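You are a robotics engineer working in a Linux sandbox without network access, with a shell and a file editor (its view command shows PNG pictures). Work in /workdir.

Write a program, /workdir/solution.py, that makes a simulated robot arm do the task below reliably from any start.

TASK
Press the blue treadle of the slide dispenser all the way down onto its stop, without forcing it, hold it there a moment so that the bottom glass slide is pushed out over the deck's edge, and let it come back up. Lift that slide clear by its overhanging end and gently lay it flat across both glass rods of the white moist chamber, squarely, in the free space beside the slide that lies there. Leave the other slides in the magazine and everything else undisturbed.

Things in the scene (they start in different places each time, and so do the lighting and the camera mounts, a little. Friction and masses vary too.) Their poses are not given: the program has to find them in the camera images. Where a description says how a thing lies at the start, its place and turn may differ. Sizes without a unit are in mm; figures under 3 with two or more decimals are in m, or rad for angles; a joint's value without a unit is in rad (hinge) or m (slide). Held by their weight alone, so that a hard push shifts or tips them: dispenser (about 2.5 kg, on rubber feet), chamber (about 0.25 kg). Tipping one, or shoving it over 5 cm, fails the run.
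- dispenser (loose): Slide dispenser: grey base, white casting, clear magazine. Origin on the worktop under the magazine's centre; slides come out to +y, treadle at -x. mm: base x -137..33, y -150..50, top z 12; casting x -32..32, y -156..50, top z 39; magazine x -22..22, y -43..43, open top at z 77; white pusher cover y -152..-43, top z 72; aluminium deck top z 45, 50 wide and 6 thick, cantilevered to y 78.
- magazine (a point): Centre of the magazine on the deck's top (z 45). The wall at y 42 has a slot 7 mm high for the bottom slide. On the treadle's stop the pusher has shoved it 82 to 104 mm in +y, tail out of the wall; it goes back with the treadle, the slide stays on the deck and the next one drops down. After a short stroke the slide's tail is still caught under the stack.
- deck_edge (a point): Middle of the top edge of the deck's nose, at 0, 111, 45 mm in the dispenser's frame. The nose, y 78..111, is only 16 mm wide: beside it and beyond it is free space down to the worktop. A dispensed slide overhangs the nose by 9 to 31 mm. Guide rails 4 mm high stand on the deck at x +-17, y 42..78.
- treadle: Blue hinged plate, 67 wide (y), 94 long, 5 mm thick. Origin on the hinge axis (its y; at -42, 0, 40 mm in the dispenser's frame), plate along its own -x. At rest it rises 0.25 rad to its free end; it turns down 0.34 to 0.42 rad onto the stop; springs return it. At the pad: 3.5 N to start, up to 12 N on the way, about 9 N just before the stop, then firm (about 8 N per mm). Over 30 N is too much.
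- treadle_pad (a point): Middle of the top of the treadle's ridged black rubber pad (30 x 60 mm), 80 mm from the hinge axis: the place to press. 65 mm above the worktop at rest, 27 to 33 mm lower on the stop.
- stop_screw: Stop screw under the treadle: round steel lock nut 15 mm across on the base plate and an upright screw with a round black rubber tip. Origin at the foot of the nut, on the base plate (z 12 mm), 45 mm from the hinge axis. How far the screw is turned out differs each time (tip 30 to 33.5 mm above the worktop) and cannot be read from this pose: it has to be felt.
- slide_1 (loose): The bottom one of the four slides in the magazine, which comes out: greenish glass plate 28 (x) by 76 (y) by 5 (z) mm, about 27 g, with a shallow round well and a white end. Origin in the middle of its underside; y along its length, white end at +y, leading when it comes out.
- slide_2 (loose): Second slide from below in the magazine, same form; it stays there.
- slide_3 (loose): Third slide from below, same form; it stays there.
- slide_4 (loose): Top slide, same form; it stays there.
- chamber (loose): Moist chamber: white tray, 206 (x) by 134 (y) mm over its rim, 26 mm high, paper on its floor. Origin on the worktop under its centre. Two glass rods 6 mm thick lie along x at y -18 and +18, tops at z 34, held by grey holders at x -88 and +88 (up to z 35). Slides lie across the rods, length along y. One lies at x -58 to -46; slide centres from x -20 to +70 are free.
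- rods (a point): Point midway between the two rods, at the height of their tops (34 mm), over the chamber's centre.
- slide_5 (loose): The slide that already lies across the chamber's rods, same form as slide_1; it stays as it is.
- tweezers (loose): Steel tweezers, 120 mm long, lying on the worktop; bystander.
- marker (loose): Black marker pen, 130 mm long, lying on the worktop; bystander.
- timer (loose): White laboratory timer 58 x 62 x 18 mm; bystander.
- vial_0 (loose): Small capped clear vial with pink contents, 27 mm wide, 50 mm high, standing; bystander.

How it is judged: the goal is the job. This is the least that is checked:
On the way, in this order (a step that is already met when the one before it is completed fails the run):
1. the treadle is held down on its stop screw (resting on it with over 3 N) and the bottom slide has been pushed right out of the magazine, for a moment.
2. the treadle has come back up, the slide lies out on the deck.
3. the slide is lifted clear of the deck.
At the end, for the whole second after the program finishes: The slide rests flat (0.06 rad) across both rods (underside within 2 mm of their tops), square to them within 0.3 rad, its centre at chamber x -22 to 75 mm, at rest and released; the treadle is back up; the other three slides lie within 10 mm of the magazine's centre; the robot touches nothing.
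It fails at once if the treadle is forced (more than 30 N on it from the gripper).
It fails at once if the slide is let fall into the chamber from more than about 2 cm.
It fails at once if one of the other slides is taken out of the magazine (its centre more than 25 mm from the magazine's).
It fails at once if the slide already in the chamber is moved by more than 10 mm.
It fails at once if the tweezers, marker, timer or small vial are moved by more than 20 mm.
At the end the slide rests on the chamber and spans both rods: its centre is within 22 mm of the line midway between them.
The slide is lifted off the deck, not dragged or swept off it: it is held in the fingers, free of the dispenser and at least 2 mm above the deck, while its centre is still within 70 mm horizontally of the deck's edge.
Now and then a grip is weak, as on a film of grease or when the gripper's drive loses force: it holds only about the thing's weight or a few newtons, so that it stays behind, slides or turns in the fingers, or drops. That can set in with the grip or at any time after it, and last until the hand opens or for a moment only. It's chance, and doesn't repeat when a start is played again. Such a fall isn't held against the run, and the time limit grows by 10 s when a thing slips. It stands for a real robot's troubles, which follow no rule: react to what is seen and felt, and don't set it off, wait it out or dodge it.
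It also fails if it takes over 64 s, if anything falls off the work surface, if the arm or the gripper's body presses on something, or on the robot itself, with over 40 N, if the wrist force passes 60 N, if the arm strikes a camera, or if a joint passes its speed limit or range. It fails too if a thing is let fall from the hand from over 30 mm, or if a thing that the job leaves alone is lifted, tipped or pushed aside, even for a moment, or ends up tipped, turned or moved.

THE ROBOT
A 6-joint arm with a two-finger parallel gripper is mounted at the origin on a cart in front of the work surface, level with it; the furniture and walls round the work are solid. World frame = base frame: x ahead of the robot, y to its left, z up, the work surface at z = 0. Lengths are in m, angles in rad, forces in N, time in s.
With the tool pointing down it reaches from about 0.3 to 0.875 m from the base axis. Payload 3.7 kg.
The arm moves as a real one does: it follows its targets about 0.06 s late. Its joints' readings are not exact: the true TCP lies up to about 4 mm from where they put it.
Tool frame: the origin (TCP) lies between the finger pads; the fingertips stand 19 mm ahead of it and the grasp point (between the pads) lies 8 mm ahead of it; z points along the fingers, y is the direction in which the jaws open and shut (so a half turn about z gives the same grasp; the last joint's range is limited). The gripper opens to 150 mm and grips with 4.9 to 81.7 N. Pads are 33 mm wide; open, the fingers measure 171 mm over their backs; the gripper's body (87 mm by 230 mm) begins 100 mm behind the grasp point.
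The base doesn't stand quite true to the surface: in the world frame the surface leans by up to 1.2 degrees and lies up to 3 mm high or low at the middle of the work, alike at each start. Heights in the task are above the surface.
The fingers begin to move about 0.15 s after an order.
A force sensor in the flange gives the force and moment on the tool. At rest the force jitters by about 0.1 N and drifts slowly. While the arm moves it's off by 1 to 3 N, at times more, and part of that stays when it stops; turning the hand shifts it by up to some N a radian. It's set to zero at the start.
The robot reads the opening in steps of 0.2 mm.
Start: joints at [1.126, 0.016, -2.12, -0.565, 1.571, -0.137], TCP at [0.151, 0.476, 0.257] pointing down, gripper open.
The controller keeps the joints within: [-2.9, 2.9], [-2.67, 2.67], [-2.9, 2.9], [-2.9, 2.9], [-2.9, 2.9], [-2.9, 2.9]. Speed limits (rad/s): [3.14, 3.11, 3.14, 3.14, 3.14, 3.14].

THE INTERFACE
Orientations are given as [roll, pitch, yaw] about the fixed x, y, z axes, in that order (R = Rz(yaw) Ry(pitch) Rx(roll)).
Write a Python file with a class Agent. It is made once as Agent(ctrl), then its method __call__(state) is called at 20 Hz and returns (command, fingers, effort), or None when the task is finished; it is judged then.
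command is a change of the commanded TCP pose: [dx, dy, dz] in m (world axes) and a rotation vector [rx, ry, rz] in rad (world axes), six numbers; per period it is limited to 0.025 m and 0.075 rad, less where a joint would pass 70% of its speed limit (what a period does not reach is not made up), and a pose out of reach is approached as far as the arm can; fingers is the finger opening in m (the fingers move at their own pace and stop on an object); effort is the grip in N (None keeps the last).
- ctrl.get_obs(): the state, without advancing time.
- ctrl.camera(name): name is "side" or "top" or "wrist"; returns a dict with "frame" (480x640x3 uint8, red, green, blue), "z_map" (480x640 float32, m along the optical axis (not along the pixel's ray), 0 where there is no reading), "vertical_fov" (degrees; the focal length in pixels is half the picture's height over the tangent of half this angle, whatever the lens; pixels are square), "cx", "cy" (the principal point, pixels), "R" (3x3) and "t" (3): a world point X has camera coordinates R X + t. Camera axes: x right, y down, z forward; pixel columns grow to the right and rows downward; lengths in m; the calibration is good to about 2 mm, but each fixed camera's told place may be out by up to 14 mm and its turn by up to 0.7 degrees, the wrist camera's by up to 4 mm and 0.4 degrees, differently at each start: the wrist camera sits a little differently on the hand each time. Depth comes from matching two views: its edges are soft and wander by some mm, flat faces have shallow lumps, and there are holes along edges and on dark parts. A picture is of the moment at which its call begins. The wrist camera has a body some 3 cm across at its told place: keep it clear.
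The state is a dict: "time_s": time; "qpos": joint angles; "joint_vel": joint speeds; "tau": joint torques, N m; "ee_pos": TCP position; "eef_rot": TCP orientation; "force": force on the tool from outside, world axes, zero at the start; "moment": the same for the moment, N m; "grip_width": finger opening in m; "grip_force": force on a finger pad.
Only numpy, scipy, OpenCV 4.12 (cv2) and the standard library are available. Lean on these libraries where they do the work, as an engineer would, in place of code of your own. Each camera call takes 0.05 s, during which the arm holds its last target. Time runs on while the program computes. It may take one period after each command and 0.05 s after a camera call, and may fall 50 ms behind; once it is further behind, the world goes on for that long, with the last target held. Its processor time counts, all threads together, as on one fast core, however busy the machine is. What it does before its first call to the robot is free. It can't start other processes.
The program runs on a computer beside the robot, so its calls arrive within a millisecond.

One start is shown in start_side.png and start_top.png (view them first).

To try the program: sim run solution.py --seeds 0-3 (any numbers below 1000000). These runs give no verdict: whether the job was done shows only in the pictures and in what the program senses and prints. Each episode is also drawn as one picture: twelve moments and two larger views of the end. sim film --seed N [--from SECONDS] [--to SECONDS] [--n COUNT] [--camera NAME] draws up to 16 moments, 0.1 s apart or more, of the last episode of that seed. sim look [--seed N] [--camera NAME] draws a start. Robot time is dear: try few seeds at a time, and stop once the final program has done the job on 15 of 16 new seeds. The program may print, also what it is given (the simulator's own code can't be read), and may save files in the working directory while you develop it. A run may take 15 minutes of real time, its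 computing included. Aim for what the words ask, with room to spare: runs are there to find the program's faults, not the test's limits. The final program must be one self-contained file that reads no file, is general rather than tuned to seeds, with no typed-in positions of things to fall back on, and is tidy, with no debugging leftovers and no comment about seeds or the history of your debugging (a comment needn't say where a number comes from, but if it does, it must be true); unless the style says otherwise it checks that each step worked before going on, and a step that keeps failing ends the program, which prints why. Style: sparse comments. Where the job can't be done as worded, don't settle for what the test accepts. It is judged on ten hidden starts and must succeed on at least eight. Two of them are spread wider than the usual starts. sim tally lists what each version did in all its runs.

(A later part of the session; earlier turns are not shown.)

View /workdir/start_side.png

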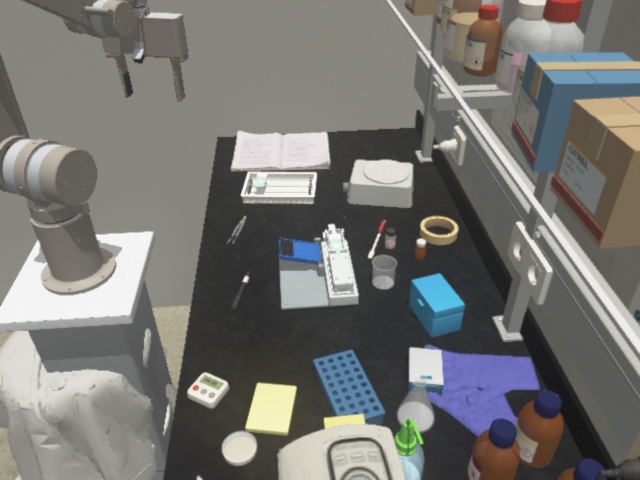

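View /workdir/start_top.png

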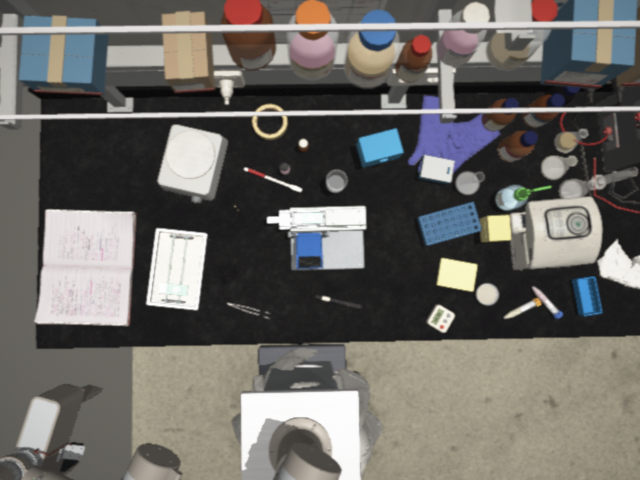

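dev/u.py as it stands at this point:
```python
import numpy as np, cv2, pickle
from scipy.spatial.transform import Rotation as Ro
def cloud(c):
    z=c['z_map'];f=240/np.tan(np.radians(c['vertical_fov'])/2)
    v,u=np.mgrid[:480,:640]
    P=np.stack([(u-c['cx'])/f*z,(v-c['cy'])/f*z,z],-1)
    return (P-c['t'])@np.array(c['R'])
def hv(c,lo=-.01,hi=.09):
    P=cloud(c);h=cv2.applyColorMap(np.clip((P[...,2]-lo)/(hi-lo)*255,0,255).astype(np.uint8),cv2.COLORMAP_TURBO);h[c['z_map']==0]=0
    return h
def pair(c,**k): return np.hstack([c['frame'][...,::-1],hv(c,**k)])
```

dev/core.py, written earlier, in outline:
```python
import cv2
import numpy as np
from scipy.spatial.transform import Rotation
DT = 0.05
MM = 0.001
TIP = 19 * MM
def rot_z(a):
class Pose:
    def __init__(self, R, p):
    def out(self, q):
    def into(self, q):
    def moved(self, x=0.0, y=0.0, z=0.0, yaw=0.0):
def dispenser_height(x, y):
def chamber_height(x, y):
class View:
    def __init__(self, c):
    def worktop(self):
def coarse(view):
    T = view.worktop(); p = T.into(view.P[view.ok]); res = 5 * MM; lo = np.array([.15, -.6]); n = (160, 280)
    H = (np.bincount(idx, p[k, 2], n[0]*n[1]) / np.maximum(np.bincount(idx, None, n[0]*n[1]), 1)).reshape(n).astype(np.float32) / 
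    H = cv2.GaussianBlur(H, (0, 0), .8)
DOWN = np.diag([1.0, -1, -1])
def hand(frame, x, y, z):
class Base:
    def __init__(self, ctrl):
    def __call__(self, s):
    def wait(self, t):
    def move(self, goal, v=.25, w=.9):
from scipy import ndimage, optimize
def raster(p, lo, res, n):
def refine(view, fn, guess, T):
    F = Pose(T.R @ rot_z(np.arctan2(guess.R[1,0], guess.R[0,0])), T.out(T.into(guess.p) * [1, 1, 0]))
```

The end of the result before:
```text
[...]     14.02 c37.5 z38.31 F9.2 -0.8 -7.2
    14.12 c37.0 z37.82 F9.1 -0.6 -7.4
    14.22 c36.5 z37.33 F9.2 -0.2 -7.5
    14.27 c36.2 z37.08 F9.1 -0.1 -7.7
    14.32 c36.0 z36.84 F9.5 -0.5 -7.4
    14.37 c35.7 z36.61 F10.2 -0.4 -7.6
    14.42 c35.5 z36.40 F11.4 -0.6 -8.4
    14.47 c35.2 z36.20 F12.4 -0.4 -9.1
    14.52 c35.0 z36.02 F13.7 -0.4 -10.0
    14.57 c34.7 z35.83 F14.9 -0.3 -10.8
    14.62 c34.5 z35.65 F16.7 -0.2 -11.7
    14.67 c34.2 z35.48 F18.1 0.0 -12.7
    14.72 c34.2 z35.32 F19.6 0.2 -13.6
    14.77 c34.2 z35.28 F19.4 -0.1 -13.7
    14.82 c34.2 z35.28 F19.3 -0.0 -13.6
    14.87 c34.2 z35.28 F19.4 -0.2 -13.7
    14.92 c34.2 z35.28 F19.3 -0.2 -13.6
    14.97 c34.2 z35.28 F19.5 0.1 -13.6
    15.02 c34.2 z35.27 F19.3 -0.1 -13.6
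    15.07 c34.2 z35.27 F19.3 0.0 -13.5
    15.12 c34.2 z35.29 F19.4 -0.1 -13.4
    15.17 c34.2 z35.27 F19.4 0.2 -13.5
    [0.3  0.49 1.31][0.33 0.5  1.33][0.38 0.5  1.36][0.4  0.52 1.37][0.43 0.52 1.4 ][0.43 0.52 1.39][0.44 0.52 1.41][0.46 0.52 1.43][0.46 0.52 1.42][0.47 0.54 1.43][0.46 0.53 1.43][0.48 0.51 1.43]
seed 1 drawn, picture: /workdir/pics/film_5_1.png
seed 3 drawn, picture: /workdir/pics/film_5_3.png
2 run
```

```bash
cd /workdir; cat > dev/t6.py <<'E'
import sys,time;sys.path.insert(0,'dev')
from u import *
from core import *
np.set_printoptions(precision=2,suppress=True)
rows=[]
def cal(v,T,w):
    q=T.into(v.P[v.ok])*1000;x,y,z=q.T;w=w*500
    k=(z>-35)&(z<5)&(abs(x)<9)
    l=np.median(y[k&(abs(y+w)<7)]);r=np.median(y[k&(abs(y-w)<7)]);y0=(l+r)/2;a=abs(y-y0)-w
    x0=np.median(x[(z>-35)&(z<5)&(a>4)&(a<7)&(x>8)&(x<25)])
    k=(a>.8)&(a<2.0)&(abs(z+47)<7)&(abs(x-x0+15)<9)
    return y0,r-l-2*w,x0,np.median(z[k]),np.median(z[k&(y>0)]),np.median(z[k&(y<0)]),k.sum(),z[k].std()
for fn in('data/p2_99551.pkl','data/p2_28055.pkl'):
  d=pickle.load(open(fn,'rb'));D=Pose(*d['D'])
  for n in('d','nose','nose2','end'):
    c,s=d[n];T=Pose(Ro.from_euler('xyz',s['eef_rot']).as_matrix(),s['ee_pos']);v=View(c)
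    print(n,np.array(cal(v,T,s['grip_width'])))
  c,s=d['tt'];T=Pose(Ro.from_euler('xyz',s['eef_rot']).as_matrix(),s['ee_pos']);v=View(c);print('touch',v.worktop().into(T.out([0,0,TIP]))[2]*1e3)
  ims=[]
  for n in('nose','nose2'):
      v=View(d[n][0]);F=D
      p=F.into(v.P[v.ok])/MM;p=p[p[:,2]<85];H,s=raster(p,np.array([-50,20]),1.,(100,150))
      h=cv2.applyColorMap(np.clip((H-38)/16*255,0,255).astype(np.uint8),cv2.COLORMAP_TURBO);h[~s]=0;h=cv2.resize(h,None,fx=4,fy=4,interpolation=0)
      ims+=[h,d[n][0]['frame'][:400,100:480,::-1]]
      k=(abs(p[:,0])<8)&(p[:,1]>100)&(p[:,1]<115);print(np.median(p[k,2]),p[k,2].std())
  rows.append(np.hstack(ims))
cv2.imwrite('pics/a.png',np.vstack(rows))
E
python3 dev/t6.py
```

View /workdir/pics/a.png

```text
d [ -1.63   0.28  14.64 -46.76 -46.74 -46.84 294.     1.59]
nose [ -1.66   0.14  14.54 -47.12 -47.02 -47.22 260.     1.19]
nose2 [ -1.71   0.18  14.46 -47.16 -47.17 -47.16 257.     1.07]
end [ -1.64   0.12  14.45 -47.03 -47.02 -47.04 269.     1.12]
touch -0.31483743085322907
50.64815178328905 0.703056444586447
50.6060616919402 0.6731378177383773
d [  0.98  -0.24  16.49 -47.83 -47.2  -48.08 245.     1.69]
nose [  1.15   0.07  16.18 -47.86 -47.57 -48.03 234.     1.38]
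nose2 [  1.1    0.15  16.15 -47.78 -47.62 -47.9  248.     1.57]
end [  1.11   0.22  16.16 -47.95 -47.66 -48.14 267.     1.3 ]
touch -1.2584738954056631
50.5956640520136 0.6695717157528238
50.52645100601685 0.6975693462454787
```

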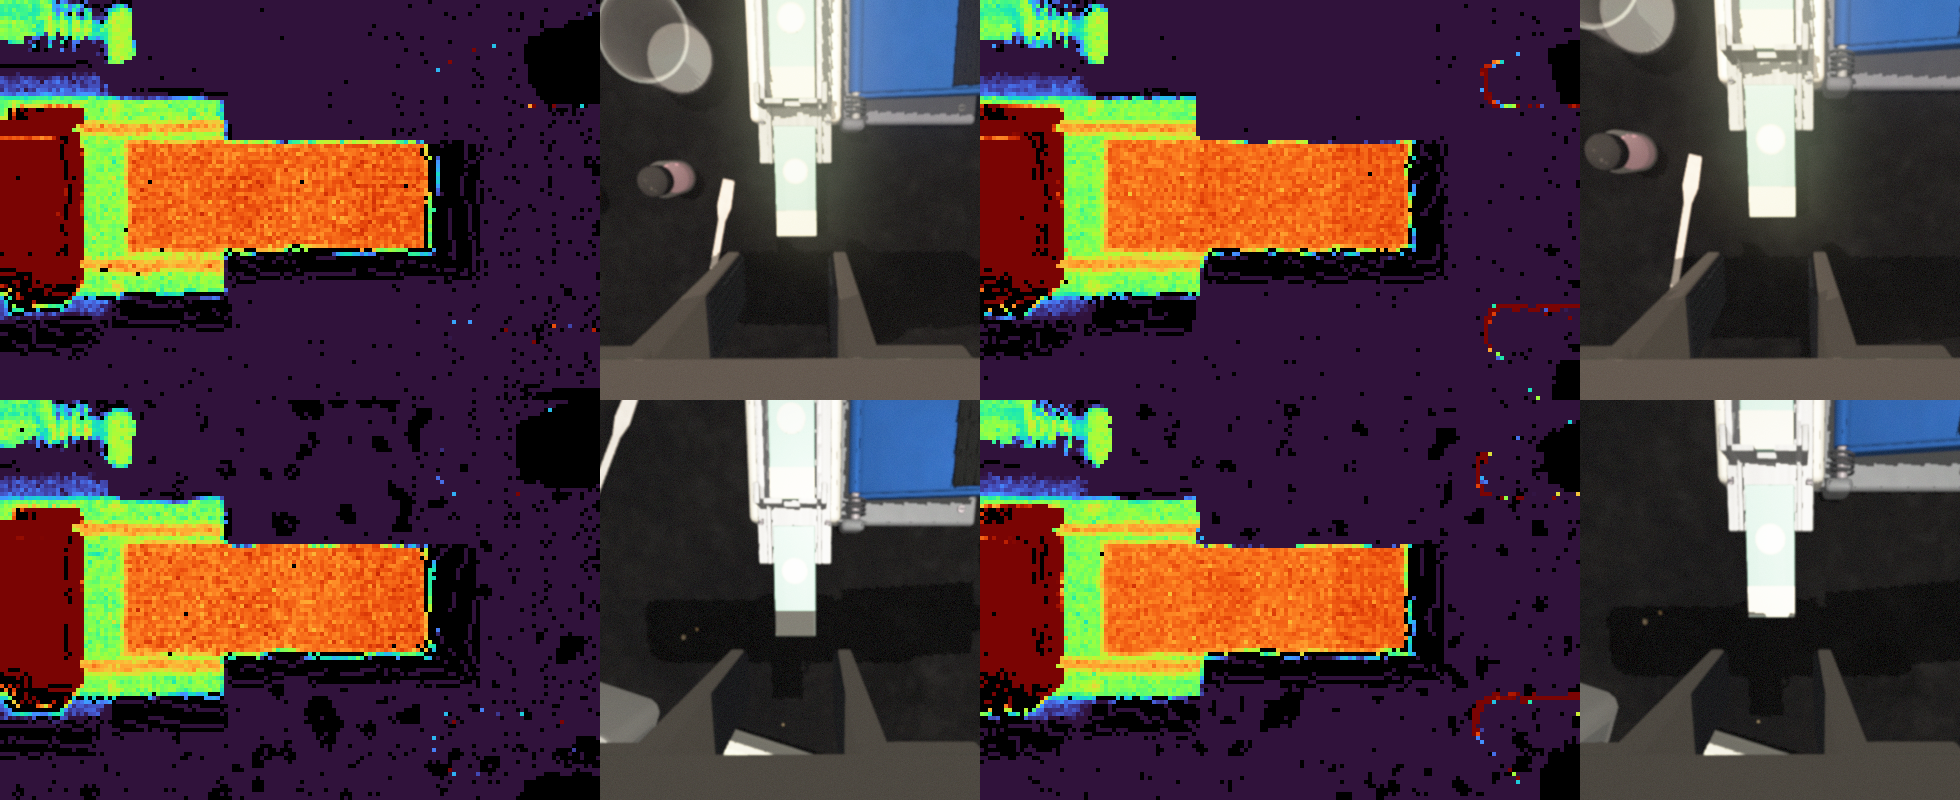

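```bash
cd /workdir; cat > solution.py <<'E'
"""Dispense one glass slide and lay it across the rods of the moist chamber.

Lengths are in mm throughout; they are converted where the robot's interface is met.
The hand frame has its origin between the fingertips, x along the jaws' travel and
z up the fingers. The wrist camera is on its -y side.
"""
import cv2
import numpy as np
from scipy import ndimage, optimize
from scipy.spatial.transform import Rotation

cv2.setNumThreads(1)

DT = 0.05
UP = np.array([0.0, 0.0, 1.0])
TOOL_IN_HAND = np.array([[0.0, -1, 0], [-1, 0, 0], [0, 0, -1]])
TCP_HEIGHT = 19.0
PAD_HALF_WIDTH = 16.5
FINGER_THICKNESS = 10.5
FINGER_FACE = -15.0  # hand y of the fingers' side that faces the camera
PAD_LEDGE = 65.7  # hand z of the pads' upper edge
WRIST_RANGE = 2.75

SLIDE_W, SLIDE_L, SLIDE_T = 28.0, 76.0, 5.0
END_GRIP = SLIDE_L / 2 - PAD_HALF_WIDTH
TIP_RISE = 0.6  # fingertips stay above the slide's underside, so they clear the rods
GRIP_FORCE, LIGHT_GRIP = 20.0, 5.0
LOOK_OPENING, GRASP_OPENING = 50.0, 42.0

HINGE_X, HINGE_Z, PAD_RADIUS, PAD_REST_Z = -42.0, 40.0, 80.0, 65.0
STOP_ZONE = (28.0, 42.0)  # fingertip heights between which the stop can be met
DECK_Z, ROD_Z = 45.0, 34.0
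PLACE_X = 25.0
CARRY_Z, TRAVEL_Z = 60.0, 95.0
ATTEMPTS = 4


class Failure(Exception):
    """The job cannot go on."""


class Slip(Exception):
    """The slide is no longer held as it was gripped."""


def turn(axis, angle):
    return Rotation.from_euler(axis, angle).as_matrix()


def wrap(angle):
    return (angle + np.pi) % (2 * np.pi) - np.pi


class Pose:
    def __init__(self, R, p):
        self.R, self.p = np.asarray(R, float), np.asarray(p, float)

    def out(self, points):
        return np.asarray(points) @ self.R.T + self.p

    def into(self, points):
        return (np.asarray(points) - self.p) @ self.R

    def __matmul__(self, other):
        return Pose(self.R @ other.R, self.out(other.p))

    def inverse(self):
        return Pose(self.R.T, -self.p @ self.R)

    def at(self, x=0.0, y=0.0, z=0.0, yaw=0.0):
        return Pose(self.R @ turn("z", yaw), self.out([x, y, z]))

    def shifted(self, offset):
        return Pose(self.R, self.p + offset)

    @property
    def yaw(self):
        return np.arctan2(self.R[1, 0] - self.R[0, 1], self.R[0, 0] + self.R[1, 1])

    @property
    def tilt(self):
        return np.arccos(np.clip(self.R[2, 2], -1, 1))


def plane_frame(point, normal):
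    return Pose(Rotation.align_vectors([normal], [UP])[0].as_matrix(), point)


def upright(surface, pose, height):
    """The level pose at a height above the surface with this pose's place and heading."""
    local = surface.inverse() @ pose
    return surface.at(local.p[0], local.p[1], height, local.yaw)


def wrist_angle(hand):
    """Roughly the last joint's angle for a hand that points down."""
    return wrap(np.arctan2(hand.p[1], hand.p[0]) - hand.yaw + np.pi / 2)


# ---------------------------------------------------------------- perception

class Shape:
    """An object's height above the worktop, on a 1 mm grid round its origin."""
    HALF = 210

    def __init__(self, name, boxes):
        self.name = name
        self.height = np.zeros((2 * self.HALF + 1,) * 2, np.float32)
        for x0, x1, y0, y1, z in boxes:
            h = self.HALF
            self.height[h + x0:h + x1 + 1, h + y0:h + y1 + 1] = z
        self.blurred = {s: cv2.GaussianBlur(self.height, (0, 0), s) for s in (10, 4, 1.5)}


TREADLE = [(x, x, -33, 33, 42.5 + (HINGE_X - x) * np.tan(0.25)) for x in range(-133, -41)]
DISPENSER = Shape("dispenser", [
    (-137, 33, -150, 50, 12), (-32, 32, -156, 50, 39), (-25, 25, -43, 78, 45),
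    (-8, 8, 78, 111, 45), (-22, 22, -43, 43, 68), (-22, 22, -152, -43, 72)] + TREADLE)
CHAMBER = Shape("chamber", [
    (-103, 103, -67, 67, 26), (-97, 97, -61, 61, 5), (-92, 92, -20, -16, 34),
    (-92, 92, 16, 20, 34), (-90, -86, -28, 28, 31), (86, 90, -28, 28, 31),
    (-66, -38, -38, 38, 39)])


def height_map(points, corner, cell, shape):
    """Mean height per cell, and which cells were seen."""
    ij = np.floor((points[:, :2] - corner) / cell).astype(int)
    inside = (ij >= 0).all(1) & (ij < shape).all(1)
    index = np.ravel_multi_index(ij[inside].T, shape)
    count = np.bincount(index, minlength=np.prod(shape))
    total = np.bincount(index, points[inside, 2], np.prod(shape))
    return (total / np.maximum(count, 1)).reshape(shape), count.reshape(shape) > 0


def unturn(xy, x, y, yaw):
    c, s = np.cos(yaw), np.sin(yaw)
    return (xy - [x, y]) @ np.array([[c, -s], [s, c]])


class View:
    """One depth picture as points in the world."""

    def __init__(self, shot, correction=0.0):
        self.brightness = shot["frame"].max(2)
        self.depth = shot["z_map"] * np.float32(1000)
        self.focal = self.depth.shape[0] / 2 / np.tan(np.radians(shot["vertical_fov"]) / 2)
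        R = np.asarray(shot["R"])
        self.eye = -1000 * np.asarray(shot["t"]) @ R + correction
        v, u = np.indices(self.depth.shape)
        rays = np.stack([(u - shot["cx"]) / self.focal, (v - shot["cy"]) / self.focal,
                         np.ones(u.shape)], -1)
        self.xyz = (rays * self.depth[..., None]) @ R + self.eye
        self.seen = self.depth > 0
        far = cv2.dilate(self.depth, None)
        near = cv2.erode(np.where(self.seen, self.depth, far), None)
        self.solid = self.seen & (far - near < 0.03 * self.depth)  # not smeared over an edge

    @property
    def points(self):
        return self.xyz[self.solid]

    def worktop(self):
        p, light = self.xyz[::4, ::4], self.brightness[::4, ::4]
        reach = np.hypot(p[..., 0], p[..., 1])
        low = self.solid[::4, ::4] & (abs(p[..., 2]) < 35) & (reach > 300) & (reach < 875)
        if low.sum() < 500:
            raise Failure("the worktop is not in view")
        p = p[low & (light <= np.percentile(light[low], 45))]
        A = np.c_[p[:, :2], np.ones(len(p))]
        inlier = np.ones(len(p), bool)
        for tolerance in (12, 6, 4, 3, 3):
            a, b, c = fit = np.linalg.lstsq(A[inlier], p[inlier, 2], rcond=None)[0]
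            inlier = abs(A @ fit - p[:, 2]) < tolerance
        return plane_frame([0, 0, c], [-a, -b, 1])


def search(view, shape):
    """Rough pose of a shape anywhere in front of the robot, at any heading."""
    cell, corner = 5, np.array([150, -650])
    table = view.worktop()
    p = table.into(view.xyz[view.seen])
    scene = height_map(p[(p[:, 2] > -15) & (p[:, 2] < 200)], corner, cell, (170, 260))[0]
    scene = cv2.GaussianBlur(scene.astype(np.float32), (0, 0), 0.8)
    model = shape.blurred[4][::cell, ::cell]
    mask = cv2.dilate(np.float32(shape.height[::cell, ::cell] > 0), np.ones((5, 5)))
    r = shape.HALF // cell
    matches = []
    for degrees in range(-180, 180, 4):
        M = cv2.getRotationMatrix2D((r, r), degrees, 1)
        m = cv2.warpAffine(mask, M, mask.shape, flags=cv2.INTER_NEAREST)
        cost = cv2.matchTemplate(scene, cv2.warpAffine(model, M, model.shape),
                                 cv2.TM_SQDIFF, mask=m)
        least, _, (j, i), _ = cv2.minMaxLoc(cost)
        matches.append((least / m.sum(), degrees, i, j))
    cost, degrees, i, j = min(matches)
    if cost > 14 ** 2:
        raise Failure(f"the {shape.name} was not found")
    x, y = corner + (np.array([i, j]) + r + 0.5) * cell
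    return table.at(x, y, 0, np.radians(degrees))


def refine(view, shape, guess):
    """Fit a shape to a close view, starting from a rough pose."""
    start = upright(view.worktop(), guess, 0)
    p = start.into(view.points)
    p = p[(p[:, 2] > -6) & (p[:, 2] < shape.height.max() + 6)]
    near = cv2.dilate(np.uint8(shape.height[1::2, 1::2] > 0), np.ones((31, 31))) > 0
    scene, seen = height_map(p, -shape.HALF, 2, near.shape)
    xy, z = np.argwhere(seen & near) * 2.0 + 1 - shape.HALF, scene[seen & near]
    if len(z) < 2000:
        raise Failure(f"the {shape.name} is not in the wrist camera's view")

    def misfit(u, blur, step):
        q = unturn(xy[::step], u[0], u[1], u[2] / 100) + shape.HALF
        return ndimage.map_coordinates(shape.blurred[blur], q.T, order=1) - z[::step]

    u = np.zeros(3)
    for blur, step, scale in ((10, 7, 20), (4, 3, 10), (1.5, 1, 4)):
        u = optimize.least_squares(misfit, u, args=(blur, step), loss="soft_l1", f_scale=scale,
                                   diff_step=None, max_nfev=15, xtol=1e-3, ftol=1e-5).x
    if np.mean(abs(misfit(u, 1.5, 1)) < 6) < 0.6:
        raise Failure(f"the close view does not match the {shape.name}")
    return start.at(u[0], u[1], 0, u[2] / 100)


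def camera_error(view, hand, opening):
    """Where the wrist camera sees the fingers less where they are, in the hand frame."""
    x, y, z = hand.into(view.xyz[view.seen]).T
    along_pads = (z > 14) & (z < 54)
    faces = [x[along_pads & (abs(y) < 9) & (abs(x - s * opening / 2) < 7)] for s in (-1, 1)]
    if min(map(len, faces)) < 20:
        raise Failure("the wrist camera does not see the fingers")
    dx = np.mean([np.median(f) for f in faces])
    behind = abs(x - dx) - opening / 2
    side = along_pads & (behind > 4) & (behind < 7) & (abs(y - FINGER_FACE) < 8)
    dy = np.median(y[side]) - FINGER_FACE
    ledge = (behind > 0.8) & (behind < 2) & (abs(y - dy) < 9) & (abs(z - PAD_LEDGE) < 7)
    error = np.array([dx, dy, np.median(z[ledge]) - PAD_LEDGE])
    if not np.linalg.norm(error) < 9:
        raise Failure("the wrist camera could not be calibrated on the fingers")
    return error


def fit_slide(view, face):
    """Fit a slide's outline to a flat face. Gives the slide's pose, or None if it is no slide."""
    rays = face.into(view.xyz[::2, ::2][view.seen[::2, ::2]])
    eye = face.into(view.eye)
    rays = rays[rays[:, 2] < 2]  # whatever is higher only hides the face
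    xy = eye[:2] + (rays[:, :2] - eye[:2]) * (eye[2] / (eye[2] - rays[:, 2:]))
    near = (abs(xy) < [SLIDE_W / 2 + 10, SLIDE_L / 2 + 25]).all(1)
    xy, level = xy[near], np.clip(1.5 + rays[near, 2] / 2, 0, 1)

    def outside(u):
        return (abs(unturn(xy, u[0], u[1], u[2] / 40)) - [SLIDE_W / 2, SLIDE_L / 2]).max(1)

    u = np.zeros(3)
    for soft in (4.0, 1.0):
        u = optimize.least_squares(lambda v: 0.5 - 0.5 * np.tanh(outside(v) / soft) - level, u,
                                   max_nfev=20, xtol=1e-3).x
    d = outside(u)
    body, rim = level[d < -1.5], level[(d > 2) & (d < 7)]
    if len(body) < 100 or len(rim) < 50 or body.mean() < 0.85 or rim.mean() > 0.25:
        return None
    return face.at(u[0], u[1], -SLIDE_T, u[2] / 40)


def find_slides(view):
    """Poses of the slides in a close view, wherever they lie."""
    weight = cv2.GaussianBlur(np.float32(view.seen), (0, 0), 2)
    depth = cv2.GaussianBlur(view.depth, (0, 0), 2) / np.maximum(weight, 1e-3)
    ridge = cv2.morphologyEx(cv2.Laplacian(depth, cv2.CV_32F), cv2.MORPH_GRADIENT, None)
    flat = np.uint8((ridge < 0.22) & (weight > 0.6))
    flat = cv2.morphologyEx(flat, cv2.MORPH_OPEN, np.ones((5, 5)))
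    count, labels, stats, _ = cv2.connectedComponentsWithStats(flat, connectivity=4)
    slides = []
    for label in range(1, count):
        if not 250 < stats[label, cv2.CC_STAT_AREA] < 12000:
            continue
        p = view.xyz[(labels == label) & view.seen]
        centre = p.mean(0)
        _, spread, axes = np.linalg.svd(p - centre, full_matrices=False)
        length, width, _ = spread * np.sqrt(12 / len(p))
        normal = axes[2] * np.sign(axes[2, 2])
        if not (35 < length < SLIDE_L + 8 and 10 < width < SLIDE_W + 5 and normal[2] > 0.4):
            continue
        slide = fit_slide(view, Pose(np.c_[np.cross(axes[0], normal), axes[0], normal], centre))
        if slide:
            slides.append(slide)
    return slides


def slide_in_hand(view, hand):
    """The held slide's pose in the hand frame, from the strip that shows between the pads."""
    p = hand.into(view.xyz[view.seen])
    yz = p[(p[:, 0] > -5) & (p[:, 0] < 9) & (p[:, 2] < 50), 1:]
    gripped = yz[(abs(yz[:, 0]) < 25) & (yz[:, 1] > -6)]
    if len(gripped) < 60:
        return None
    line = cv2.fitLine(np.float32(gripped), cv2.DIST_WELSCH, 1.5, 0.01, 0.01).ravel()
    for _ in range(2):
        along, origin = line[:2] * np.sign(line[0]), line[2:]
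        across = np.array([-along[1], along[0]])
        s = (yz - origin) @ along
        on_face = (abs((yz - origin) @ across) < 2) & (abs(s) < 65)
        line = cv2.fitLine(np.float32(yz[on_face]), cv2.DIST_L2, 0, 0.01, 0.01).ravel()
    end = np.percentile(s[on_face], 0.5)
    y, z = origin + along * (end + SLIDE_L / 2) - across * SLIDE_T
    return Pose(turn("x", np.arctan2(along[1], along[0])), [0, y, z])


def median_height(view, frame, x_range, y_range):
    x, y, z = frame.into(view.points).T
    z = z[(x > x_range[0]) & (x < x_range[1]) & (y > y_range[0]) & (y < y_range[1]) & (z < 80)]
    if len(z) < 20:
        raise Failure("a part of the dispenser is hidden from the wrist camera")
    return np.median(z)


def obstructed(points, hand, opening):
    x, y, z = hand.into(points).T
    x, y = abs(x), abs(y)
    fingers = ((x > SLIDE_W / 2 + 2.5) & (x < opening / 2 + FINGER_THICKNESS + 1.5)
               & (y < PAD_HALF_WIDTH + 1.5) & (z > 2))
    body = (x < 120) & (y < 50) & (z > 100)
    return np.count_nonzero(fingers | body) > 15


def plan_grasp(points, slide, hand):
    """A hand pose and opening for a loose slide: by an end if there is room, turning little."""
    options = []
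    for yaw in (0, np.pi):
        for offset in (END_GRIP, END_GRIP / 2, 0, -END_GRIP / 2, -END_GRIP):
            grasp = slide.at(yaw=yaw).at(0, offset, TIP_RISE)
            swing = abs(wrist_angle(grasp) - wrist_angle(hand))
            cost = swing + abs(offset - END_GRIP) / 40 - (grasp.p[2] - slide.p[2]) / 5
            if abs(wrist_angle(grasp)) < WRIST_RANGE:
                options += [(cost, grasp, GRASP_OPENING), (cost + 1, grasp, SLIDE_W + 6)]
    for _, grasp, opening in sorted(options, key=lambda o: o[0]):
        if not obstructed(points, grasp, opening):
            return grasp, opening
    raise Failure("there is no room for the fingers beside the slide")


# ---------------------------------------------------------------- motion

class Arm:
    """Motions are generators that yield one commanded hand pose per control period."""

    def __init__(self, ctrl):
        self.ctrl = ctrl
        self.opening, self.effort = LOOK_OPENING, GRIP_FORCE
        self.camera_error = np.zeros(3)
        self.target = None
        self.job = self.run()

    def __call__(self, state):
        self.sense(state)
        self.target = self.target or self.hand
        try:
            target = next(self.job)
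        except StopIteration:
            return None
        except Failure as failure:
            print(f"Stopped: {failure}.")
            return None
        shift = target.out(UP * TCP_HEIGHT) - self.target.out(UP * TCP_HEIGHT)
        twist = Rotation.from_matrix(target.R @ self.target.R.T).as_rotvec()
        self.target = target
        return np.r_[shift / 1000, twist], self.opening / 1000, self.effort

    def sense(self, state):
        R = Rotation.from_euler("xyz", state["eef_rot"]).as_matrix() @ TOOL_IN_HAND.T
        self.hand = Pose(R, np.asarray(state["ee_pos"]) * 1000).at(z=-TCP_HEIGHT)
        self.force = np.asarray(state["force"])
        self.width = state["grip_width"] * 1000

    def look(self):
        self.sense(self.ctrl.get_obs())
        return View(self.ctrl.camera("wrist"), -self.hand.R @ self.camera_error)

    def wait(self, seconds):
        for _ in range(round(seconds / DT)):
            yield self.target

    def tare(self):
        samples = []
        for _ in range(3):
            yield self.target
            samples.append(self.force)
        return np.mean(samples, 0)

    def move(self, goal, speed=300.0):
        """A smooth straight move that turns the way the last joint allows."""
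        start = self.target
        shift = goal.p - start.p
        sweep = wrap(np.arctan2(goal.p[1], goal.p[0]) - np.arctan2(start.p[1], start.p[0]))
        spin = sweep + wrist_angle(start) - wrist_angle(goal)
        lean = Rotation.from_matrix(turn("z", -spin) @ goal.R @ start.R.T).as_rotvec()
        distance = np.linalg.norm(shift)
        duration = max(1.5 * distance / speed, np.sqrt(distance / 200),
                       1.15 * abs(spin) + 2 * np.linalg.norm(lean), 0.2)
        for u in np.linspace(0, 1, int(duration / DT) + 2)[1:]:
            u = u * u * (3 - 2 * u)
            R = turn("z", spin * u) @ Rotation.from_rotvec(lean * u).as_matrix() @ start.R
            yield Pose(R, start.p + shift * u)

    def creep(self, goal, speed, max_force):
        """Bring the measured pose onto the goal. Returns False if something is met first."""
        zero = yield from self.tare()
        for _ in range(int((np.linalg.norm(goal.p - self.hand.p) / speed + 1.5) / DT)):
            if (self.force - zero) @ goal.R[:, 2] > max_force:
                return False
            error = goal.p - self.hand.p
            distance = np.linalg.norm(error)
            if distance < 0.25:
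                break
            yield Pose(goal.R, self.target.p + error * min(0.25, speed * DT / distance))
        return True

    def set_fingers(self, opening, effort=GRIP_FORCE):
        self.opening, self.effort = opening, effort
        yield from self.wait(0.25)
        for _ in range(40):
            before = self.width
            yield self.target
            if abs(self.width - before) < 0.1:
                return


# ---------------------------------------------------------------- the job

class Agent(Arm):
    def run(self):
        yield from self.survey()
        view = yield from self.dispense()
        for _ in range(ATTEMPTS):
            slide = self.our_slide(view)
            if slide is None:
                view, slide = yield from self.hunt()
            if self.is_laid(slide):
                print("The slide lies across the rods.")
                return
            self.last_seen = slide
            try:
                yield from self.pick(view, slide)
                yield from self.lay()
            except Slip as slip:
                print(f"Trying again: {slip}.")
            view = yield from self.inspect(self.last_seen)
        slide = self.our_slide(view)
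        if slide is None or not self.is_laid(slide):
            raise Failure(f"the slide is not on the rods after {ATTEMPTS} attempts")
        print("The slide lies across the rods.")

    def survey(self):
        top = View(self.ctrl.camera("top"))
        self.dispenser, self.chamber = search(top, DISPENSER), search(top, CHAMBER)

        yield from self.move(self.over_chamber(self.chamber.at(PLACE_X)).at(0, 55, 110), 400)
        yield from self.wait(0.25)
        self.camera_error = camera_error(self.look(), self.hand, self.width)
        view = self.look()
        self.chamber = refine(view, CHAMBER, self.chamber)
        slides = [s for s in find_slides(view) if (abs(self.chamber.into(s.p)) < 80).all()]
        if len(slides) != 1:
            raise Failure("the slide that lies in the chamber was not found")
        self.resident = slides[0]
        if self.chamber.into(self.resident.p)[0] > 0:
            self.chamber = self.chamber.at(yaw=np.pi)

        yield from self.move(self.dispenser.at(-70, 70, 120))
        yield from self.wait(0.25)
        self.dispenser = refine(self.look(), DISPENSER, self.dispenser)

    def over_chamber(self, place):
        """The pose, or its half turn, that the wrist can take with the least swing."""
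        options = [p for p in (place, place.at(yaw=np.pi)) if abs(wrist_angle(p)) < WRIST_RANGE]
        return min(options, key=lambda p: abs(wrist_angle(p) - wrist_angle(self.dispenser)))

    def dispense(self):
        for _ in range(3):
            on_stop = yield from self.press()
            self.opening = LOOK_OPENING
            yield from self.move(self.dispenser.at(-20, 100, TRAVEL_Z))
            yield from self.move(self.dispenser.at(0, 130, TRAVEL_Z))
            yield from self.wait(0.25)
            view = self.look()
            self.dispenser = refine(view, DISPENSER, self.dispenser)
            if median_height(view, self.dispenser, (-127, -111), (0, 28)) < PAD_REST_Z - 5:
                raise Failure("the treadle has not come back up")
            # Once the stack has dropped, another stroke would push out a second slide.
            if median_height(view, self.dispenser, (-8, 8), (15, 32)) < DECK_Z + 3.6 * SLIDE_T:
                if not on_stop:
                    raise Failure("a slide came out, but the treadle's stop was not felt")
                self.last_seen = self.dispenser.at(0, 93, DECK_Z)
                return view
        raise Failure("the slide does not come out of the magazine")

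    def on_treadle(self, z):
        """The hand pose that keeps the fingertips on the pad's arc at a height."""
        return self.dispenser.at(HINGE_X - np.sqrt(PAD_RADIUS ** 2 - (z - HINGE_Z) ** 2), 0, z)

    def press(self):
        """One stroke of the treadle. Returns whether it was held on its stop."""
        z = PAD_REST_Z + 7
        self.opening = 0.0
        yield from self.move(upright(self.dispenser, self.on_treadle(z), TRAVEL_Z))
        yield from self.move(self.on_treadle(z))
        yield from self.set_fingers(0.0)
        zero = yield from self.tare()
        give, loads, held = np.zeros(3), [], 0.0
        while z > STOP_ZONE[0] and held < 0.8:
            force = (self.force - zero) @ self.dispenser.R
            loads.append(force[2])
            in_zone = z < STOP_ZONE[1]
            firm = in_zone and force[2] > max(13.0, np.median(loads[-16:]) + 5)
            if np.linalg.norm(force) > 22:
                z += 0.3
                if not in_zone:
                    break
            elif firm or held:
                held += DT
            else:
                z -= 0.2 if in_zone else 1.0
            give = np.clip(give + 0.04 * force * [1, 1, 0], -6, 6)  # shed side load
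            yield self.on_treadle(z).at(*give)
        on_stop = held > 0 and loads[-1] > 13
        while z < PAD_REST_Z + 6:
            z += 1.5
            yield self.on_treadle(z).at(*give)
        yield from self.move(upright(self.dispenser, self.target, TRAVEL_Z))
        return on_stop

    def our_slide(self, view):
        slides = [s for s in find_slides(view)
                  if np.linalg.norm(s.p - self.resident.p) > 12
                  and np.linalg.norm(self.dispenser.into(s.p)[:2]) > 25]
        return min(slides, key=lambda s: np.linalg.norm(s.p - self.last_seen.p), default=None)

    def is_laid(self, slide):
        local = self.chamber.inverse() @ slide
        x, y, z = local.p
        return (-18 < x < 68 and abs(y) < 10 and abs(z - ROD_Z) < 2 and local.tilt < 0.05
                and abs(np.sin(local.yaw)) < 0.12)

    def inspect(self, place, x=0.0, y=45.0, height=TRAVEL_Z):
        """Open the hand, rise, and look at a place."""
        yield from self.set_fingers(max(self.opening, GRASP_OPENING))
        yield from self.move(upright(self.chamber, self.target, height), 150)
        self.opening = LOOK_OPENING
        yield from self.move(upright(self.chamber, Pose(self.target.R, place.p), height).at(x, y))
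        yield from self.wait(0.25)
        return self.look()

    def hunt(self):
        for x, y in ((0, 110), (-60, 40), (0, -30), (40, 70)):
            view = yield from self.inspect(self.last_seen, x, y, 125)
            slide = self.our_slide(view)
            if slide:
                return view, slide
        raise Failure("the slide cannot be found")

    def pick(self, view, slide):
        x, y, z = self.dispenser.into(slide.p)
        on_deck = abs(x) < 10 and 70 < y < 115 and abs(z - DECK_Z) < 3
        if slide.tilt > 0.9:
            raise Failure("the slide stands too steeply to be gripped")
        lying = self.dispenser.inverse() @ slide
        if lying.tilt < 0.04:
            slide = upright(self.dispenser, slide, z)
        if on_deck:
            grasp = slide.at(yaw=np.pi * (np.cos(lying.yaw) < 0)).at(0, END_GRIP, TIP_RISE)
            opening = GRASP_OPENING
        else:
            points = view.points
            grasp, opening = plan_grasp(points[points[:, 2] < self.hand.p[2] - 8], slide, self.hand)

        self.opening = opening
        above = grasp.at(z=35)
        yield from self.move(above.shifted(UP * max(0, TRAVEL_Z - 15 - above.p[2])))
        yield from self.move(grasp.at(z=10), 150)
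        if not (yield from self.creep(grasp, 25, 4)):
            yield from self.move(self.target.at(z=10))
            raise Slip("the fingers met something on the way to the slide")
        yield from self.set_fingers(0.0)
        if abs(self.width - SLIDE_W) > 2.5:
            raise Slip("the fingers did not close on the slide's edges")

        self.grip = grasp.inverse() @ slide
        seat = self.target
        yield from self.move(seat.at(z=14), 40)
        yield from self.wait(0.15)
        try:
            self.check_grip()
        except Slip:
            self.last_seen = slide
            if self.is_gripping():
                self.effort = LIGHT_GRIP
                yield from self.creep(grasp.at(z=1), 20, 8)
            raise

    def is_gripping(self):
        return abs(self.width - SLIDE_W) < 4

    def check_grip(self):
        """Update the slide's pose in the hand, and raise Slip if it cannot be laid like that."""
        view = self.look()
        grip = slide_in_hand(view, self.hand) if self.is_gripping() else None
        if grip is None:
            raise Slip("the slide left the fingers")
        self.grip = grip
        self.last_seen = self.hand @ grip
        if grip.tilt > 0.1:
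            raise Slip("the slide turned in the fingers")
        return view

    def carry(self, goal, speed):
        for step, target in enumerate(self.move(goal, speed)):
            yield target
            if step % 4 == 3 or not self.is_gripping():
                self.check_grip()

    def laying_pose(self):
        return self.over_chamber(self.chamber.at(PLACE_X, 0, ROD_Z)) @ self.grip.inverse()

    def lay(self):
        yield from self.carry(upright(self.chamber, self.target, CARRY_Z), 100)
        yield from self.carry(self.laying_pose().at(z=CARRY_Z - ROD_Z), 200)
        yield from self.wait(0.2)
        self.chamber = refine(self.check_grip(), CHAMBER, self.chamber)
        yield from self.carry(self.laying_pose().at(z=9), 60)
        yield from self.wait(0.1)
        self.check_grip()
        seat = self.laying_pose()
        if (yield from self.creep(seat.at(z=1.5), 15, 3)):
            yield from self.creep(seat.at(z=-1.5), 2, 1.5)
        self.last_seen = self.hand @ self.grip
E
cat > dev/dbg.py <<'E'

import pickle
_Agent=Agent
np.set_printoptions(precision=2,suppress=True,linewidth=200)
class Agent(_Agent):
    def __init__(s,ctrl):
        s.shots=[];s.trace=[];s.fn=None;s.phase=''
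        class C:
            get_obs=staticmethod(ctrl.get_obs)
            def camera(_,n):
                st=ctrl.get_obs();c=ctrl.camera(n)
                if s.fn is None: s.fn='/workdir/data/r_%d.pkl'%(int(c['frame'].sum())%100000);print(s.fn)
                s.shots.append((n,s.phase,c,st,s.camera_error));return c
        super().__init__(C())
    def __call__(s,st):
        s.t=st['time_s']
        try: r=super().__call__(st)
        except Exception:
            import traceback;traceback.print_exc();r=None
        g=s.job;names=[]
        while g is not None and getattr(g,'gi_frame',None): names.append(g.gi_code.co_name);g=g.gi_yieldfrom
        ph='/'.join(names[1:])
        if ph.split('/')[0]!=s.phase.split('/')[0]: print('%.1f'%s.t,ph.split('/')[0])
        s.phase=ph
        s.trace.append((s.t,ph,s.hand.p,s.target.p,st['force'],s.width,st['grip_force'],st['qpos']))
        if r is None:
            print('camerr',s.camera_error,'q6max',max(abs(t[7][5]) for t in s.trace))
            pickle.dump(dict(shots=s.shots,trace=s.trace,D=(s.dispenser.R,s.dispenser.p),C=(s.chamber.R,s.chamber.p),res=getattr(s,'resident',s.chamber).p),open(s.fn,'wb'))
        return r
    def is_laid(s,sl):
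        for n,F in(('D',s.dispenser),('C',s.chamber)):
            l=F.inverse()@sl
            if np.linalg.norm(l.p)<140: print('  slide in',n,l.p,'yaw %.3f tilt %.3f'%(l.yaw,l.tilt))
        if not hasattr(s,'r0'): s.r0=1
        return super().is_laid(sl)
    def check_grip(s):
        old=s.grip
        try: return super().check_grip()
        finally:
            g=s.grip
            if np.linalg.norm(g.p-old.p)>.7 or not s.is_gripping() or s.phase.startswith('pick'): print('  %.1f grip'%s.t,g.p,'%.3f'%np.arcsin(g.R[2,1]),'w %.1f'%s.width)
    def press(s):
        n=len(s.trace);r=yield from super().press()
        T=[t for t in s.trace[n:] if t[1].endswith('press')];F=np.array([t[4]-T[0][4] for t in T]);z=np.array([s.dispenser.into(t[2])[2] for t in T])
        i=np.argmin(z);print('  press',r,'zmin %.1f'%z[i],F[i],'max|F| %.1f'%np.linalg.norm(F,axis=1).max(),'lat %.1f'%np.linalg.norm(F[:,:2],axis=1).max(),'pre',F[i-40:i:4,2])
        return r
    def lay(s):
        yield from super().lay()
        T=s.trace[-14:];print('  lay',s.chamber.into(s.last_seen.p),'tip',s.chamber.into(s.hand.p)[2].round(2),np.array([t[4][2]-T[0][4][2] for t in T]+[s.force[2]-T[0][4][2]]))
E
cat > dev/t7.py <<'E'
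import sys,time;sys.path.insert(0,'dev');sys.path.insert(0,'.')
import pickle,solution as S,numpy as np
np.set_printoptions(precision=2,suppress=True)
for fn in('p1_99551','p1_59159','p2_99551','p2_28055'):
  d=pickle.load(open(f'data/{fn}.pkl','rb'))
  t=time.time();v=S.View(d['top'][0]);D=S.search(v,S.DISPENSER);C=S.search(v,S.CHAMBER);print(fn,D.p,D.yaw,C.p,C.yaw,time.time()-t)
  for n in d:
    if n in('ch','ch2','d','nose','nose2'):
      t=time.time();v=S.View(d[n][0]);t1=time.time();F=S.refine(v,*((S.CHAMBER,C) if n[0]=='c' else (S.DISPENSER,D)));t2=time.time();sl=S.find_slides(v)
      print(n,F.p,round(F.yaw,3),np.array([t1-t,t2-t1,time.time()-t2]),[(F.into(s.p),round((F.inverse()@s).yaw,3),round((F.inverse()@s).tilt,3)) for s in sl])
      if n[0]=='n':print(S.median_height(v,F,(-8,8),(15,32)),S.median_height(v,F,(-100,-60),(38,46)) if n=='nose' else 0,S.median_height(v,F,(-8,8),(47,52)))
E
python3 dev/t7.py
```

```text
p1_99551 [622.5  -77.49  -8.71] -0.13962634015954636 [492.5  292.5  -10.89] -0.13962634015954636 1.065054178237915
ch [495.36 291.31  -4.35] -0.139 [0.04 0.14 0.07] [(array([-38.07, -14.36,  34.49]), np.float64(-3.078), np.float64(0.006))]
ch2 [495.84 290.58  -4.37] -0.133 [0.04 0.12 0.12] [(array([-38.44, -13.87,  34.5 ]), np.float64(0.057), np.float64(0.006))]
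d [625.31 -92.85   1.66] -0.124 [0.03 0.14 0.16] []
nose [625.28 -93.94   1.45] -0.138 [0.03 0.11 0.16] [(array([ 7.92, -1.32, 60.78]), np.float64(3.12), np.float64(0.006))]
65.98832245091761 12.770337615343696 45.8661612852454
p1_59159 [ 557.48 -132.47    7.44] -0.1396263401595464 [442.5  327.5    2.29] -0.27925268031909267 1.1893994808197021
ch [437.19 326.51  -7.01] -0.273 [0.04 0.14 0.17] [(array([-57.46,  -1.85,  34.56]), np.float64(0.017), np.float64(0.005)), (array([-92.84, 132.8 ,   5.02]), np.float64(-1.378), np.float64(0.048))]
ch2 [440.81 325.6   -6.91] -0.276 [0.04 0.14 0.14] [(array([-60.83,  -2.13,  34.54]), np.float64(0.02), np.float64(0.006))]
d [ 547.43 -129.49   -0.55] -0.143 [0.04 0.16 0.13] [(array([-117.92,    1.54,   60.26]), np.float64(3.138), np.float64(0.254))]
nose [ 546.58 -128.86   -0.34] -0.133 [0.03 0.14 0.14] [(array([-0.33, -0.38, 60.9 ]), np.float64(-0.006), np.float64(0.005))]
66.05700173436053 12.71048763828191 45.71701159190084
p2_99551 [622.5  -77.49  -8.71] -0.13962634015954636 [492.5  292.5  -10.89] -0.13962634015954636 1.3952422142028809
d [624.88 -91.76   1.56] -0.125 [0.04 0.2  0.18] []
nose [634.97 -94.2    1.54] -0.14 [0.05 0.19 0.15] [(array([-1.24, -2.65, 55.73]), np.float64(3.118), np.float64(0.009)), (array([-96.1 ,  34.37,   7.89]), np.float64(-1.583), np.float64(0.011)), (array([ 0.04, 88.64, 45.8 ]), np.float64(-0.01), np.float64(0.003))]
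61.059045813150505 12.709708449589382 46.0417902308007
nose2 [636.47 -92.66   1.4 ] -0.12 [0.03 0.13 0.17] [(array([-96.57,  34.85,   7.81]), np.float64(-1.61), np.float64(0.005)), (array([ 0.72, 86.71, 45.82]), np.float64(-0.036), np.float64(0.005))]
61.06135420306232 0 49.875423512987666
p2_28055 [577.5    7.52   2.59] 0.13962634015954636 [557.51 322.44  -4.3 ] -0.20943951023931953 1.3833622932434082
d [576.32  18.49   0.56] 0.121 [0.04 0.22 0.19] []
nose [576.57  19.71   0.21] 0.119 [0.04 0.12 0.2 ] [(array([ 0.7 , -2.28, 55.83]), np.float64(-0.018), np.float64(0.009)), (array([-92.63,  34.89,   7.86]), np.float64(-1.581), np.float64(0.011)), (array([ 1.96, 88.58, 45.8 ]), np.float64(-0.019), np.float64(0.007))]
61.11248583957593 12.728944659740687 46.48213638439397
nose2 [578.41  20.91   0.17] 0.13 [0.04 0.15 0.19] [(array([-96.01,  34.94,   7.79]), np.float64(-1.586), np.float64(0.009)), (array([ 0.75, 87.67, 45.86]), np.float64(-0.014), np.float64(0.005))]
61.07156338410216 0 49.24216716334942
```

```bash
cd /workdir; python3 - <<'E'
s=open('solution.py').read()
s=s.replace("np.zeros((2 * self.HALF + 1,) * 2, np.float32)","np.zeros((2 * self.HALF + 1,) * 2)")
s=s.replace("model = shape.blurred[4][::cell, ::cell]","model = np.float32(shape.blurred[4][::cell, ::cell])")
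s=s.replace("diff_step=None, ","")
a=s.index("def fit_slide");b=s.index("def find_slides")
s=s[:a]+'''def fit_slide(view, face):
    """Fit a slide's outline to a flat face. Gives the slide's pose, or None if it is no slide."""
    half = np.array([SLIDE_W, SLIDE_L]) / 2
    p = face.into(view.xyz[::2, ::2][view.seen[::2, ::2]])
    eye = face.into(view.eye)
    p = p[p[:, 2] < eye[2] - 1]
    xy = eye[:2] + (p[:, :2] - eye[:2]) * (eye[2] / (eye[2] - p[:, 2:]))
    near = (abs(xy) < half + [10, 25]).all(1)
    xy, z = xy[near], p[near, 2]
    hidden, level = z > 2, np.clip(1.5 + z / 2, 0, 1)

    def beyond(u):
        return abs(unturn(xy, u[0], u[1], u[2] / 40)) - half

    def misfit(u, soft):
        return (0.5 - 0.5 * np.tanh(beyond(u).max(1) / soft) - level) * ~hidden

    u = np.zeros(3)
    for soft in (4.0, 1.0):
        u = optimize.least_squares(misfit, u, args=(soft,), max_nfev=20, xtol=1e-3).x

    def share(flags, region):
        return flags[region].mean() if region.any() else 0.0

    local, outside = unturn(xy, u[0], u[1], u[2] / 40), beyond(u)
    inner = outside.max(1) < -2
    on_face, below = abs(z) < 1.8, z < -2.5
    ends, drops = [], []
    for axis, sign in ((0, -1), (0, 1), (1, -1), (1, 1)):
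        edge = (local[:, axis] * sign > 0) & (outside[:, 1 - axis] < 0)
        drops.append(share(below, edge & (outside[:, axis] > 2) & (outside[:, axis] < 7)))
        ends.append(share(on_face | hidden, edge & inner & (outside[:, axis] > -6)))
    if (share(on_face, inner) < 0.8 or min(ends) < 0.7
            or min(drops[:2]) < 0.45 or max(drops[2:]) < 0.7):
        return None
    return face.at(u[0], u[1], -SLIDE_T, u[2] / 40)


'''+s[b:]
open('solution.py','w').write(s)
E
python3 dev/t7.py
```

```text
p1_99551 [622.5  -77.49  -8.71] -0.13962634015954636 [492.5  292.5  -10.89] -0.13962634015954636 1.008880853652954
ch [504.4  275.1   -4.11] -0.126 [0.05 0.13 0.1 ] [(array([-49.26,   1.09,  34.49]), np.float64(-3.091), np.float64(0.006))]
ch2 [504.35 274.84  -4.15] -0.127 [0.03 0.13 0.18] [(array([-48.97,   0.92,  34.5 ]), np.float64(0.05), np.float64(0.006))]
d [634.3  -97.52   1.8 ] -0.167 [0.03 0.15 0.2 ] []
nose [634.83 -96.54   1.57] -0.157 [0.04 0.17 0.29] []
65.94929535002255 12.746860108339057 45.82182981391655
p1_59159 [ 557.48 -132.47    7.44] -0.1396263401595464 [442.5  327.5    2.29] -0.27925268031909267 0.9959180355072021
ch [434.1  326.51  -7.02] -0.27 [0.03 0.14 0.19] [(array([-54.49,  -0.83,  34.56]), np.float64(0.014), np.float64(0.005))]
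ch2 [434.32 326.3   -6.94] -0.269 [0.03 0.15 0.15] [(array([-54.4 ,  -0.65,  34.54]), np.float64(0.013), np.float64(0.006))]
d [ 547.17 -129.13   -0.56] -0.14 [0.03 0.12 0.13] []
nose [ 546.67 -128.37   -0.35] -0.13 [0.03 0.12 0.18] []
66.07040553858394 12.708696166948839 45.75343528747807
p2_99551 [622.5  -77.49  -8.71] -0.13962634015954636 [492.5  292.5  -10.89] -0.13962634015954636 0.9013407230377197
d [634.3  -97.47   1.72] -0.167 [0.03 0.13 0.18] []
nose [635.38 -93.85   1.54] -0.131 [0.03 0.12 0.18] [(array([ 0.52, 88.24, 45.8 ]), np.float64(-0.019), np.float64(0.003))]
61.054194311049905 12.72726956809658 46.363884785377664
nose2 [635.69 -94.15   1.41] -0.131 [0.03 0.13 0.25] [(array([ 0.33, 88.29, 45.82]), np.float64(-0.025), np.float64(0.005))]
61.029170195423866 0 46.52598449379038
p2_28055 [577.5    7.52   2.59] 0.13962634015954636 [557.51 322.44  -4.3 ] -0.20943951023931953 0.9461019039154053
d [578.8   17.12   0.6 ] 0.095 [0.03 0.15 0.16] []
nose [578.61  21.2    0.22] 0.134 [0.03 0.11 0.2 ] [(array([ 1.07, 87.34, 45.8 ]), np.float64(-0.034), np.float64(0.007))]
61.15328023100176 12.719864471139935 48.33961394278799
nose2 [578.85  22.25   0.16] 0.145 [0.04 0.09 0.17] [(array([ 1.39, 86.4 , 45.86]), np.float64(-0.029), np.float64(0.005))]
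61.104981233492786 0 50.39540934995959
```

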